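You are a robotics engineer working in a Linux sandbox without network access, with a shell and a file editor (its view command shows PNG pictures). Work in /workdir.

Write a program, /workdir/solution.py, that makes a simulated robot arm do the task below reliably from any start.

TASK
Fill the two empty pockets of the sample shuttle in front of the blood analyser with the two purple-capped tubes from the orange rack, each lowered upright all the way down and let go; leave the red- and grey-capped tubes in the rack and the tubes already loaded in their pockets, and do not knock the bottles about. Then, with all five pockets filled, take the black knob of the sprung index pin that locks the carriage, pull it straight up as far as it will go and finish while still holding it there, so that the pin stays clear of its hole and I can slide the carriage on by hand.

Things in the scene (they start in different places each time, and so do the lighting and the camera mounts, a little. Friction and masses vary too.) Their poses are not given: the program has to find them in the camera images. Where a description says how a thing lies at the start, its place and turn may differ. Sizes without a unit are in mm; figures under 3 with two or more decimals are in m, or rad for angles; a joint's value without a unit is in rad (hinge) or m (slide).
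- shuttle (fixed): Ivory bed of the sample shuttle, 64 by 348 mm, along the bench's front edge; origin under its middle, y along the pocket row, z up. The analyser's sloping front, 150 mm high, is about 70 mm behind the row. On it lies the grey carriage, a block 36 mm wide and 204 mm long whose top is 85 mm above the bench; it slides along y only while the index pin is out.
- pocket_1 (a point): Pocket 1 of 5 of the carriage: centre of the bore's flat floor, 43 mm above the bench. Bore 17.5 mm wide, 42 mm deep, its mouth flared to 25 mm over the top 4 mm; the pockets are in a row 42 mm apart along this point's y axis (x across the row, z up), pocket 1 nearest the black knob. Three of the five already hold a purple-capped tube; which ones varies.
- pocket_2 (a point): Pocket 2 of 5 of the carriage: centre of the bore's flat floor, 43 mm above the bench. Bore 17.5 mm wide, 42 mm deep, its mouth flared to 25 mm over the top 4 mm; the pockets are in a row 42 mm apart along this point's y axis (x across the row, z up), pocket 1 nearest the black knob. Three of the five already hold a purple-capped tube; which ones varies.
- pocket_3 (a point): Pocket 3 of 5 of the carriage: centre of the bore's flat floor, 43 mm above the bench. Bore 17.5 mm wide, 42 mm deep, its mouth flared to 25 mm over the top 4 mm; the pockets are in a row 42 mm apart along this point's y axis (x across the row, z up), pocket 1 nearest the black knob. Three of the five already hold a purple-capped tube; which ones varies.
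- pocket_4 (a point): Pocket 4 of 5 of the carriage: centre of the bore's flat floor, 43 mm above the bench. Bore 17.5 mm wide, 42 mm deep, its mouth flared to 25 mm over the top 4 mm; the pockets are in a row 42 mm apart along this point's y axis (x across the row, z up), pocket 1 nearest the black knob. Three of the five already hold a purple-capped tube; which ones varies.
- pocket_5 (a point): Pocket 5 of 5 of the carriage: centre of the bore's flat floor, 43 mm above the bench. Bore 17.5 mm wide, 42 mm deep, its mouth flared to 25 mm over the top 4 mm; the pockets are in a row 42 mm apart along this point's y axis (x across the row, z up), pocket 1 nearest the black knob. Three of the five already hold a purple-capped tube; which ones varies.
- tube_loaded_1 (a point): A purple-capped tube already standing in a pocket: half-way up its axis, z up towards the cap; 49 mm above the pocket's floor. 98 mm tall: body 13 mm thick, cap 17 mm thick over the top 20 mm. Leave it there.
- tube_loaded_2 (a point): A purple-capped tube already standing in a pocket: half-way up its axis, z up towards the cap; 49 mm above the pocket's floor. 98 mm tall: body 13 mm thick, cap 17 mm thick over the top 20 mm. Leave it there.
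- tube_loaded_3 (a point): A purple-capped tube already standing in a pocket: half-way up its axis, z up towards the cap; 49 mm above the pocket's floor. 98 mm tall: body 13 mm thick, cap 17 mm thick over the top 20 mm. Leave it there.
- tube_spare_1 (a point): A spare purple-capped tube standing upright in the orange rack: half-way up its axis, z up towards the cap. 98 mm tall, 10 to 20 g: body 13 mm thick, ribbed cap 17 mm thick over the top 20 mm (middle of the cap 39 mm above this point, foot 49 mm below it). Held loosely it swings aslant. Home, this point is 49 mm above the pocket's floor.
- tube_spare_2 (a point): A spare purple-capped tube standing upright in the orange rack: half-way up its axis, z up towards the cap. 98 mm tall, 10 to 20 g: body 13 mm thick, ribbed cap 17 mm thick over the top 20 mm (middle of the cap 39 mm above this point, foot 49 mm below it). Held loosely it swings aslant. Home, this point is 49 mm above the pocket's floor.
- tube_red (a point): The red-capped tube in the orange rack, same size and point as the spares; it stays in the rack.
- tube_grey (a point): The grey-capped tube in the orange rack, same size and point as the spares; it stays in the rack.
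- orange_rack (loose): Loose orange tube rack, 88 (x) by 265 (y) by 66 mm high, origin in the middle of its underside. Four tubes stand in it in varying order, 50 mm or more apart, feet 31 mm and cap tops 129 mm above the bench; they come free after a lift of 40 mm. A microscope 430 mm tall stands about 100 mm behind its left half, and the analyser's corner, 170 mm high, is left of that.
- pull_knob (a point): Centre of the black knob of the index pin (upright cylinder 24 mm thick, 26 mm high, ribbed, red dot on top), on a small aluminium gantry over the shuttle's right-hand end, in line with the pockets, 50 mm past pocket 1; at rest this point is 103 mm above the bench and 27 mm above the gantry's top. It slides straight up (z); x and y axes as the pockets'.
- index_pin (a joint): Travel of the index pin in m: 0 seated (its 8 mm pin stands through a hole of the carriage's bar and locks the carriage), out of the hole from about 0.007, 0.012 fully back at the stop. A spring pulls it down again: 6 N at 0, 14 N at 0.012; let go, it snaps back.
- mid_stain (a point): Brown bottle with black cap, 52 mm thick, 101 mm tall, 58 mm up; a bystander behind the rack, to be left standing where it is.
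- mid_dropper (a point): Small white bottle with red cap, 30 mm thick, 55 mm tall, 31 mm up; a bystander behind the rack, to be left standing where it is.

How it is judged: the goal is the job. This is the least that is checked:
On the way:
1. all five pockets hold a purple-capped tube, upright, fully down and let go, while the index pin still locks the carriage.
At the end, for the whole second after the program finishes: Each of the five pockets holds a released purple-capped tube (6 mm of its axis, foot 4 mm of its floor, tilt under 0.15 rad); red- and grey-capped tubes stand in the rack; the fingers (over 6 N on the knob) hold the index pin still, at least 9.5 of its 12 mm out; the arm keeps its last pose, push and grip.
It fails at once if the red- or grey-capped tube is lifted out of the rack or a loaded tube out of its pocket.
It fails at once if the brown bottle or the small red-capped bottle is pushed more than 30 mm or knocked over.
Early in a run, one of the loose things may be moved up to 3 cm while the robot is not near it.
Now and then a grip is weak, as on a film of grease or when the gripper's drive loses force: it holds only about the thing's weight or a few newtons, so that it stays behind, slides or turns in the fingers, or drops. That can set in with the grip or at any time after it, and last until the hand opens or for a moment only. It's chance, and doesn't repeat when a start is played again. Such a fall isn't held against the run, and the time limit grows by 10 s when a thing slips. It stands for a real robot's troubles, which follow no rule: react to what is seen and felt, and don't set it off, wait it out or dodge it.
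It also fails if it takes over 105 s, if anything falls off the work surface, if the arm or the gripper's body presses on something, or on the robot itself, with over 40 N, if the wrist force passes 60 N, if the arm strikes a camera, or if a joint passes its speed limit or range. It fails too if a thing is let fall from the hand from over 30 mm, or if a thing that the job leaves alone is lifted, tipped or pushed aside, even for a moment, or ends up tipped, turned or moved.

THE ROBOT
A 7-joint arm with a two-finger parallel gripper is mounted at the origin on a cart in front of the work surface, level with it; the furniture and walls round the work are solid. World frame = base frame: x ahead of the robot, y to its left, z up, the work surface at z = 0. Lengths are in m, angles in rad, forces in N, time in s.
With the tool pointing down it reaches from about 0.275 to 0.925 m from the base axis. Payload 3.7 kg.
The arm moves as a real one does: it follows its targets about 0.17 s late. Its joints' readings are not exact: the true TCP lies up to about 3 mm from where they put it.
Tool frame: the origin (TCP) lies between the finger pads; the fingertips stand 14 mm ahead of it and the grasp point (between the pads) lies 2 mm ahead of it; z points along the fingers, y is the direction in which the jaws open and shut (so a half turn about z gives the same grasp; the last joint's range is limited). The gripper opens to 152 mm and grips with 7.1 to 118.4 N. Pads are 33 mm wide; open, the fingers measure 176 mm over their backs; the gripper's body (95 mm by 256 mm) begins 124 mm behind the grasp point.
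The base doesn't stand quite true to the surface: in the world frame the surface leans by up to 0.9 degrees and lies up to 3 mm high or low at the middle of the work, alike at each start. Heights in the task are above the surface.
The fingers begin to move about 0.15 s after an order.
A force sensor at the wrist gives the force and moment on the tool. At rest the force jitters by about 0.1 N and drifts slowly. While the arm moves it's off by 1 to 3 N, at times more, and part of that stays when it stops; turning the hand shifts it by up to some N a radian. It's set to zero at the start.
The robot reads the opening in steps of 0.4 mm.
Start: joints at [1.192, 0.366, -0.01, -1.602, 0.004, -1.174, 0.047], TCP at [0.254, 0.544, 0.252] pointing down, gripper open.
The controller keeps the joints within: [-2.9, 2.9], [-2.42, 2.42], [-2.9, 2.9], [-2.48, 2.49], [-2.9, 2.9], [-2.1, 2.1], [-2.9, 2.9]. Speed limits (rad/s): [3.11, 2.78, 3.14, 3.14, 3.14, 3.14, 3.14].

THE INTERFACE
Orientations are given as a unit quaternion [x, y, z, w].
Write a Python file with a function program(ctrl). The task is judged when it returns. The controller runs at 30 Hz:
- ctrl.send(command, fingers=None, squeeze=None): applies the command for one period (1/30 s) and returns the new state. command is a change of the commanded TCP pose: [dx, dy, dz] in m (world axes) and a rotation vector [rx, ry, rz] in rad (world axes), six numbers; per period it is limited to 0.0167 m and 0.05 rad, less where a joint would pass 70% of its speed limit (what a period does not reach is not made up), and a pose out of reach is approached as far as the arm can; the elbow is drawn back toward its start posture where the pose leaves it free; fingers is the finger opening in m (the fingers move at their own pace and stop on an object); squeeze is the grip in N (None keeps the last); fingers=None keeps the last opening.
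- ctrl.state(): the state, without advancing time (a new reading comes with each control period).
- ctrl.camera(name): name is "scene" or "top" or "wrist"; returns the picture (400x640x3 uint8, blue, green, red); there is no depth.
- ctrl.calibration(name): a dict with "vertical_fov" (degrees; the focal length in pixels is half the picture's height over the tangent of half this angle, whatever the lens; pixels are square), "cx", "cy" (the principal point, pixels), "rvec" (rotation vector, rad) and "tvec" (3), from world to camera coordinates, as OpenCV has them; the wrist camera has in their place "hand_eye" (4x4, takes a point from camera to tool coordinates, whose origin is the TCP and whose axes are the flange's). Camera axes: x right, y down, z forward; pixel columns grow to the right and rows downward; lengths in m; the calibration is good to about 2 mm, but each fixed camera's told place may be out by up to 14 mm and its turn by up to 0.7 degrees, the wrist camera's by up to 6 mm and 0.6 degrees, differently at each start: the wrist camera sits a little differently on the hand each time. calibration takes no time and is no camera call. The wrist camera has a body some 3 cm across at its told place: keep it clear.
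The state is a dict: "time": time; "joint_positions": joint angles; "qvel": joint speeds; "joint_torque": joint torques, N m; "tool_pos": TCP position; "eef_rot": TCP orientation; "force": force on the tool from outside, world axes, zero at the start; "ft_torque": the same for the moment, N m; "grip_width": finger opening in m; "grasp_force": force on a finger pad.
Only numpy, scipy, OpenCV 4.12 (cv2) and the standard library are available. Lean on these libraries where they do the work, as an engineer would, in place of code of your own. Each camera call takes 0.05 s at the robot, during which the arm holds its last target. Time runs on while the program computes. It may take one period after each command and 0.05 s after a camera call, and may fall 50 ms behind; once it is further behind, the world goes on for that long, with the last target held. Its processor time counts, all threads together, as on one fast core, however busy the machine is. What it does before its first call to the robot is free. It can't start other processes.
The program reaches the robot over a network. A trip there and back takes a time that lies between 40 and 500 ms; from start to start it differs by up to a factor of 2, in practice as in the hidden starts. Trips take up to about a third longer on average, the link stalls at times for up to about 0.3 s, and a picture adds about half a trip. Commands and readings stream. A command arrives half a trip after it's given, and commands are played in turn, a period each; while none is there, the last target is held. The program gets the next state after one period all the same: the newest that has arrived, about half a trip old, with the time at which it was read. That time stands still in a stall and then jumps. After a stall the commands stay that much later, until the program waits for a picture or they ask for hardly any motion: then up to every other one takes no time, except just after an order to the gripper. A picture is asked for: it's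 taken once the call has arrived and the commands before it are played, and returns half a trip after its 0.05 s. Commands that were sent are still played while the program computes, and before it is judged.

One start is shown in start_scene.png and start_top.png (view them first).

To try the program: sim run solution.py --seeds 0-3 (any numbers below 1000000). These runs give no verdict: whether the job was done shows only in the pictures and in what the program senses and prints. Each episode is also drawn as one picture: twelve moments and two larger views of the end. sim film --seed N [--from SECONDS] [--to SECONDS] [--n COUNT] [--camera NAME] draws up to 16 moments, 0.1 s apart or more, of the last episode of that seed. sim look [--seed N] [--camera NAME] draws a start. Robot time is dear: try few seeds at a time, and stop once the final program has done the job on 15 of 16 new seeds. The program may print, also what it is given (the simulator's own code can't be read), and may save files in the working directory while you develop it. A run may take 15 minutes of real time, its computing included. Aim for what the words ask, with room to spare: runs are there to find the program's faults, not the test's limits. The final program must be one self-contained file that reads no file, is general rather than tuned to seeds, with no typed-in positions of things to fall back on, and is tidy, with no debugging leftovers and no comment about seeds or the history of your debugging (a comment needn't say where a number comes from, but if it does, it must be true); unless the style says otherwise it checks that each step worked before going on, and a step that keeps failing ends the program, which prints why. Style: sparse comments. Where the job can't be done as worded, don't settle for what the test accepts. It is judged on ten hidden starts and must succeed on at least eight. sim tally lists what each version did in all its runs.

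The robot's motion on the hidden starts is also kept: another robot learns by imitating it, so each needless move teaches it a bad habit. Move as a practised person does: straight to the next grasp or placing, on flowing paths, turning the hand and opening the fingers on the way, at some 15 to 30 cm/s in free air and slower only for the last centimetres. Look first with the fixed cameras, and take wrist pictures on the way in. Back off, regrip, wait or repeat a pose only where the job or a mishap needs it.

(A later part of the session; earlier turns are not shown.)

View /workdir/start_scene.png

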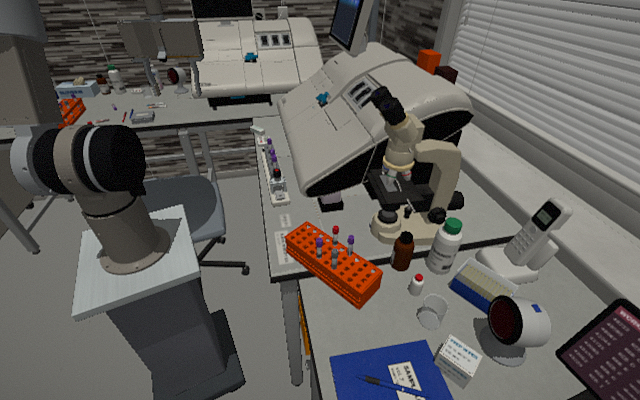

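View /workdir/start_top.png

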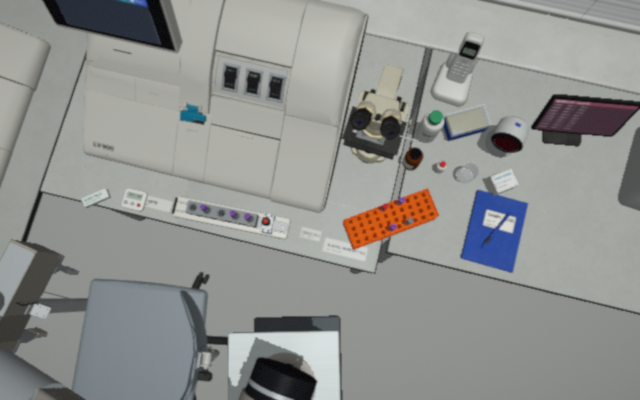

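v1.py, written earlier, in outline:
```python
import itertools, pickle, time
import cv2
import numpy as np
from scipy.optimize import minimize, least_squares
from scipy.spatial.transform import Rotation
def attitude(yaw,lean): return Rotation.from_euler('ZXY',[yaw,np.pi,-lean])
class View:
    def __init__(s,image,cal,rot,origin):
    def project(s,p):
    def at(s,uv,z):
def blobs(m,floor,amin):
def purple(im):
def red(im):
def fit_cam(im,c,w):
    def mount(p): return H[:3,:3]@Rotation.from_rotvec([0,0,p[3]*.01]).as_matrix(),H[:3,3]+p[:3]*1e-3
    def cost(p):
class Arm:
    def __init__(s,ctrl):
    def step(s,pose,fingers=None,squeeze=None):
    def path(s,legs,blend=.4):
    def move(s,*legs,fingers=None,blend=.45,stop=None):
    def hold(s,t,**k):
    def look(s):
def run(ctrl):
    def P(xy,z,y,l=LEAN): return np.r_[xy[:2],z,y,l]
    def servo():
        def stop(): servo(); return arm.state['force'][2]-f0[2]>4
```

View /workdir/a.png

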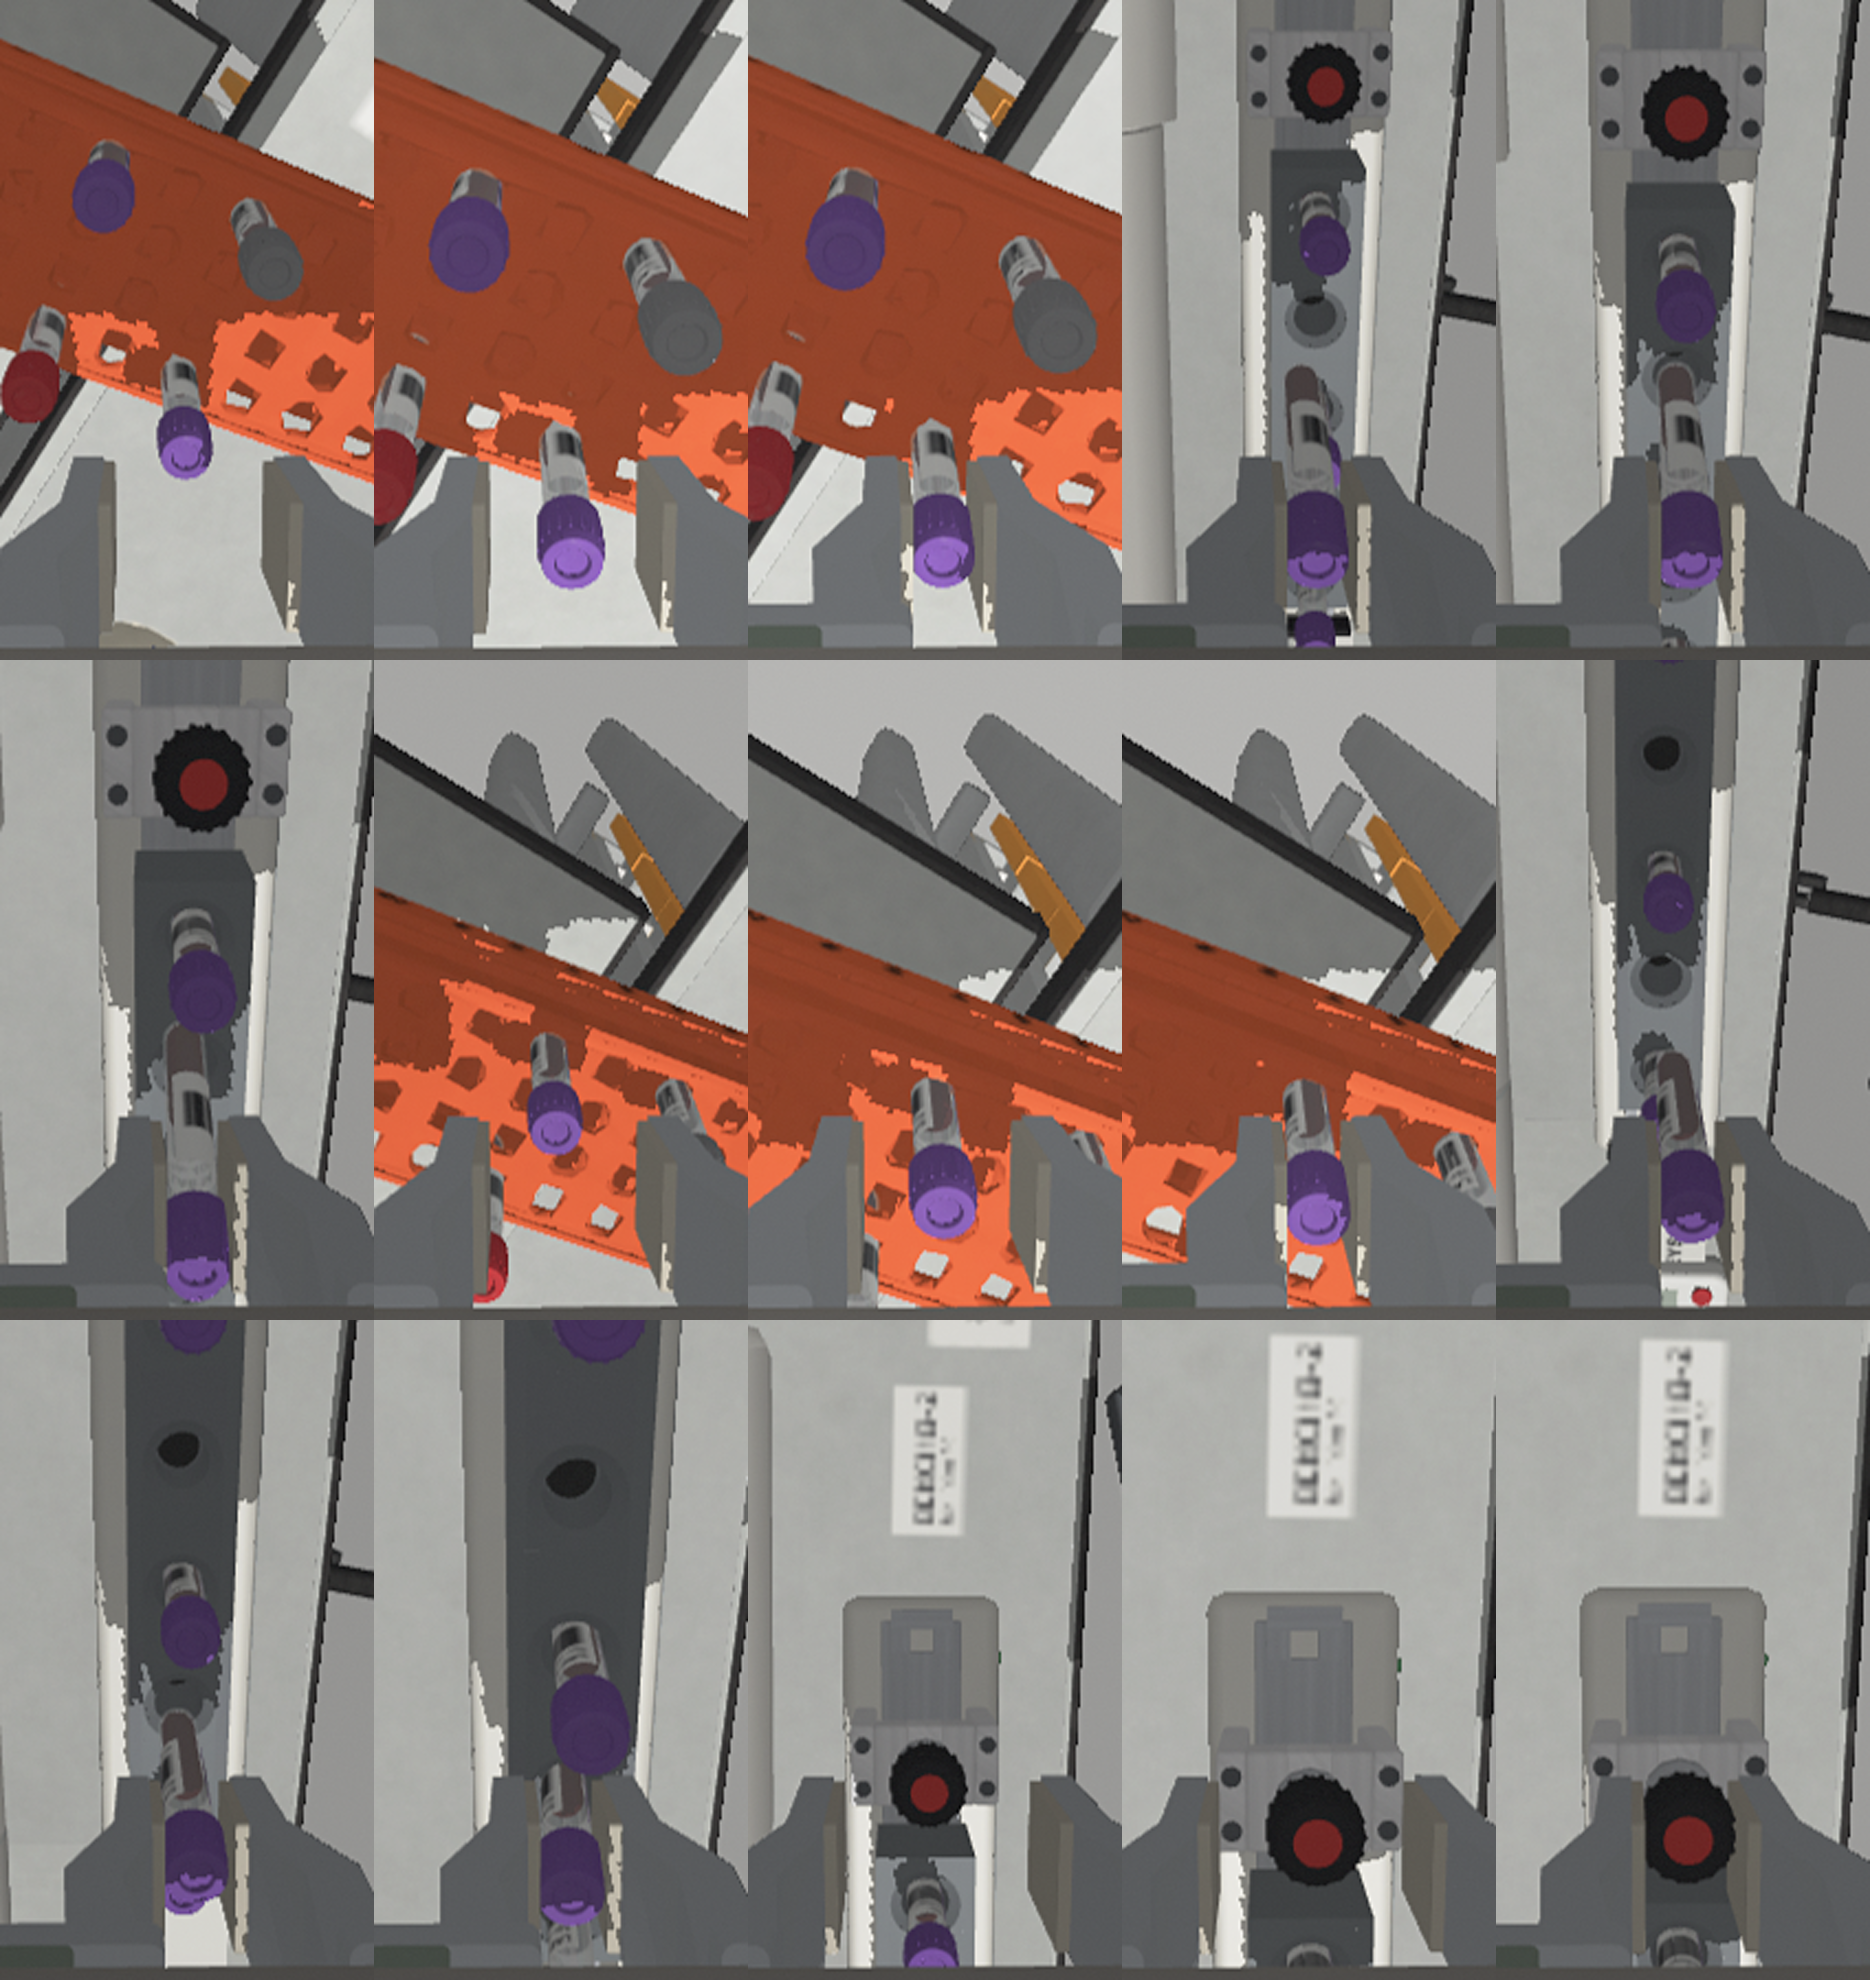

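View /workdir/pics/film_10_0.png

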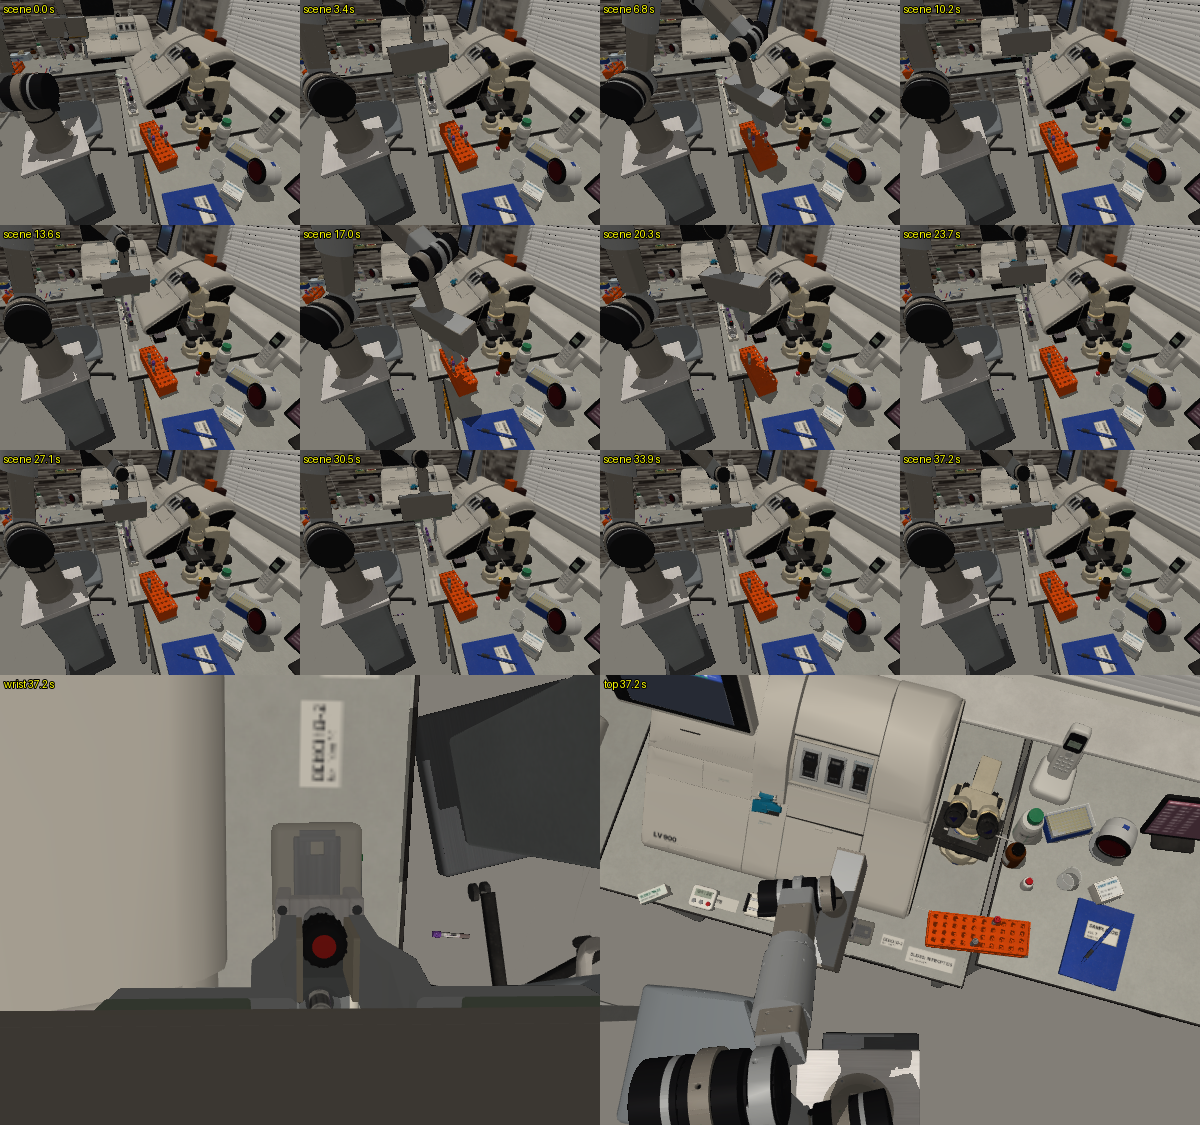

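```bash
cd /workdir; cat > ov.py <<'E'
import pickle,glob,cv2,numpy as np,sys
from v1 import *
np.set_printoptions(precision=1,suppress=True,linewidth=200)
log,pics=pickle.load(open('d/r179922323076.pkl','rb'))
o=[]
for i in(1,2,3,4,7,8,9,10):
    tag,im,cal,rot,org,p,R,a,b=pics[i];v=View(im,cal,rot,org)
    S=5;z=cv2.resize(im[125:285,300:380],None,fx=S,fy=S,interpolation=cv2.INTER_CUBIC);z=(255*(z/255.)**.7).astype(np.uint8)
    t=np.linspace(0,6.29,40)
    for h,r in((.013,.0085),(-.007,.0085),(-.085,.0065),(-.05,.0065)):
        q=(v.project(p+np.c_[r*np.cos(t),r*np.sin(t),t*0+h])-(300,125)+.5)*S
        cv2.polylines(z,[q.astype(np.int32)],True,(0,255,0),1)
    o.append(z)
cv2.imwrite('a.png',np.vstack([np.hstack(o[:4]),np.hstack(o[4:])]))
for i in(0,3,4,6,9,10,12,13):
    tag,im,cal,rot,org,p,R,a,b=pics[i];v=View(im,cal,rot,org)
    print(tag,a['time'],b['time'],p*1e3,[(v.at(u,.131 if i not in(0,6) else .119)*1e3,a) for u,a in blobs(purple(im),.17,100)],[v.at(u,.116)*1e3 for u,a in blobs(red(im),.3,60)][:1])
k=0
for i,(tag,q,tr,s) in enumerate(log):
    if tag=='carry' and log[i-1][0]!='carry':
        for tag,q,tr,s in log[i:i+40:2]:print(round(s['time'],2),q[:3]*1e3,(s['tool_pos']-log[i][1][:3])*1e3,(Rotation.from_quat(s['eef_rot'])*attitude(*log[i][1][3:]).inv()).as_rotvec()*1e3,s['force'],round(s['grasp_force'],1))
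E
python3 ov.py
```

View /workdir/a.png

```text
torack 4.75 4.9667 [ 479.5 -301.   172.3] [(array([ 414.5, -343.2,  119. ]), 750), (array([ 481.1, -300. ,  119. ]), 660)] [array([ 428.9, -316.1,  116. ])]
carry 9.9917 10.2333 [494.4 115.3 240.7] [(array([475.2,  73.4, 131. ]), 493), (array([504.6, 188.9, 131. ]), 1056), (array([515.6, 232.3, 131. ]), 267)] [array([462.9,  24.9, 116. ])]
mouth 11.3417 11.5583 [486.  113.3 185.9] [(array([474.4,  73. , 131. ]), 722), (array([491.2, 151.8, 131. ]), 1069)] [array([461.9,  24.4, 116. ])]
torack 16.2 16.4 [ 410.1 -343.2  172.1] [(array([ 417.2, -341.9,  119. ]), 678)] [array([ 410.5, -338.8,  116. ])]
carry 21.9917 22.2083 [503.6 196.2 241.2] [(array([494.3, 150.8, 131. ]), 498), (array([513.5, 268.4, 131. ]), 1036)] []
mouth 23.275 23.4833 [504.5 191.2 185.8] [(array([474.3,  75.6, 131. ]), 364), (array([493. , 152.6, 131. ]), 729), (array([510. , 229.7, 131. ]), 1146)] []
toknob 29.575 29.9583 [463.8  27.9 176.4] [(array([475.4,  72.7, 131. ]), 416)] [array([464. ,  28.2, 116. ])]
toknob 31.3583 31.5833 [464.1  28.4 108.2] [] [array([462.4,  24.5, 116. ])]
7.26 [ 481.1 -300.   116. ] [0.3 0.5 0.7] [-0.1  1.2  0.1] [-2.9 -3.2 -1.1] 20.0
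7.33 [ 481.1 -300.   116.6] [0.4 0.5 0.8] [-0.1  1.1  0.1] [-2.6 -3.1 -0.9] 20.0
7.39 [ 481.1 -300.   119. ] [0.3 0.4 0.7] [-0.1  1.2 -0. ] [-2.7 -3.1 -0.8] 20.0
7.46 [ 481.1 -300.   124.2] [0.2 0.3 0.7] [-0.3  1.6 -0.3] [-2.8 -3.3 -1. ] 20.0
7.53 [ 481.1 -300.   132.5] [0.1 0.3 0.8] [-0.3  2.  -0.3] [-2.6 -3.2 -1.5] 20.0
7.59 [ 481.1 -300.   143.2] [0.3 0.1 1.8] [-1.   1.7 -0.6] [-2.4 -2.8 -1.8] 20.0
7.66 [ 481.1 -300.   155. ] [ 0.3 -0.6  4. ] [-3.1  1.  -1.8] [-1.5 -3.9 -1.9] 20.0
7.72 [ 481.1 -300.   167. ] [-1.8  0.9  7.9] [-0.8  4.1 -2.2] [-2.5 -3.8 -2.3] 20.0
7.78 [ 481.1 -300.   179. ] [-3.9  2.5 13.7] [ 2.8  7.3 -2.4] [-3.2 -2.4 -3.4] 20.0
7.86 [ 481.1 -300.   191. ] [-3.6  1.7 25.4] [ 3.   6.2 -3.1] [-2.3 -3.4 -0.9] 20.0
7.92 [ 481.1 -300.   203. ] [-2.7  0.3 37.6] [ 1.6  3.6 -4. ] [-2.6 -3.  -0.2] 20.0
7.99 [ 481.2 -299.5  214.7] [-2.5 -0.7 49.8] [ 0.8  2.3 -5.2] [-3.4 -4.3 -1.1] 20.0
8.06 [ 481.2 -297.   225. ] [-2.9 -1.4 61.8] [ 0.5  1.8 -6.6] [-2.5 -3.3 -1.4] 20.0
8.12 [ 481.5 -290.7  232.8] [-3.4 -2.1 73.8] [ 0.2  1.8 -7.9] [-3.2 -3.5 -0.5] 20.0
8.19 [ 481.8 -279.7  237.5] [-3.7 -2.3 85.6] [-0.2  1.7 -8.1] [-2.8 -3.4 -0.3] 20.0
8.26 [ 482.3 -264.8  239.5] [-3.8 -1.6 96.8] [-0.6  1.3 -5.6] [-1.8 -4.5 -0.4] 20.0
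8.32 [ 482.9 -247.5  240. ] [ -3.9   0.9 106.6] [-1.3  1.   2.3] [-3.  -6.8  0.7] 20.0
8.38 [ 483.6 -229.5  240. ] [ -3.3   6.5 113.5] [-1.7  0.8 17.3] [-3.6 -5.8  1. ] 20.0
8.46 [ 484.2 -211.6  240. ] [ -0.4  17.7 120.9] [-2.5 -1.4 45.6] [-4.4 -4.6 -0.7] 20.0
8.53 [ 484.8 -193.6  240. ] [  4.   30.9 126. ] [-6.2 -6.2 83.7] [-1.6 -4.9  0.4] 20.0
18.76 [ 417.2 -341.9  116. ] [-0.3  0.   0.6] [-0.1  1.4  0. ] [-2.7 -3.5 -0.7] 13.6
18.82 [ 417.2 -341.9  116.6] [-0.2  0.   0.7] [-0.2  1.3  0. ] [-2.7 -3.4 -0.7] 13.6
18.89 [ 417.2 -341.9  119. ] [-0.3  0.   0.7] [-0.2  1.3 -0. ] [-2.4 -3.6 -0.7] 13.6
18.95 [ 417.2 -341.9  124.2] [-0.3 -0.   0.7] [-0.2  1.5 -0.2] [-2.5 -3.7 -1. ] 13.6
19.02 [ 417.2 -341.9  132.5] [-0.3 -0.1  0.9] [-0.5  1.6 -0.4] [-2.5 -3.7 -1.3] 13.6
19.08 [ 417.2 -341.9  143.2] [-0.3 -0.5  1.7] [-1.5  1.4 -0.9] [-2.6 -3.5 -1.7] 13.6
19.16 [ 417.2 -341.9  155. ] [-0.9 -0.6  4.1] [-2.9  1.7 -2.1] [-2.5 -4.6 -1.3] 13.6
19.23 [ 417.2 -341.9  167. ] [-3.2  1.9  7.8] [ 1.8  5.3 -2.2] [-4.1 -2.6 -2.5] 13.6
19.29 [ 417.2 -341.9  179. ] [-4.   2.8 15.2] [ 4.3  6.6 -2.1] [-3.8 -3.7 -3. ] 13.6
19.36 [ 417.2 -341.9  191. ] [-3.1  1.9 25.8] [ 3.9  4.8 -2.3] [-2.9 -4.4 -2.7] 13.6
19.43 [ 417.2 -341.8  203. ] [-2.5  0.9 37.5] [ 2.8  2.8 -2.8] [-2.4 -3.5 -1.4] 13.6
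19.49 [ 417.3 -341.3  214.7] [-2.3  0.3 49.4] [ 2.4  1.8 -3.4] [-2.2 -3.9 -1.1] 13.6
19.56 [ 417.7 -338.9  225. ] [-2.2  0.1 61.3] [ 2.2  1.3 -3.6] [-2.  -3.9 -1.1] 13.6
19.62 [ 418.7 -332.6  232.8] [-2.1  0.1 73.3] [ 2.1  1.  -3.3] [-2.6 -3.  -0.9] 13.6
19.69 [ 420.5 -321.8  237.5] [-2.1  0.2 85.1] [ 1.8  0.9 -3. ] [-2.6 -4.2 -1.3] 13.6
19.76 [ 422.9 -307.1  239.5] [-2.3  0.8 96.4] [ 1.   0.8 -1.6] [-2.9 -4.6 -0.2] 13.6
19.82 [ 425.7 -290.   240. ] [ -2.7   2.8 106.2] [-0.1  1.   2.4] [-3.3 -5.3 -0.5] 13.6
19.89 [ 428.7 -272.3  240. ] [ -2.7   8.  114. ] [-1.3  1.4 12.5] [-4.3 -6.3  0.2] 13.6
19.96 [ 431.6 -254.5  240. ] [  0.8  16.8 120.7] [-3.9 -0.8 33. ] [-4.5 -4.9 -0.3] 13.6
20.02 [ 434.5 -236.8  240. ] [  6.8  29.1 125.8] [-7.8 -5.2 61.7] [-1.6 -6.4  1. ] 13.6
```

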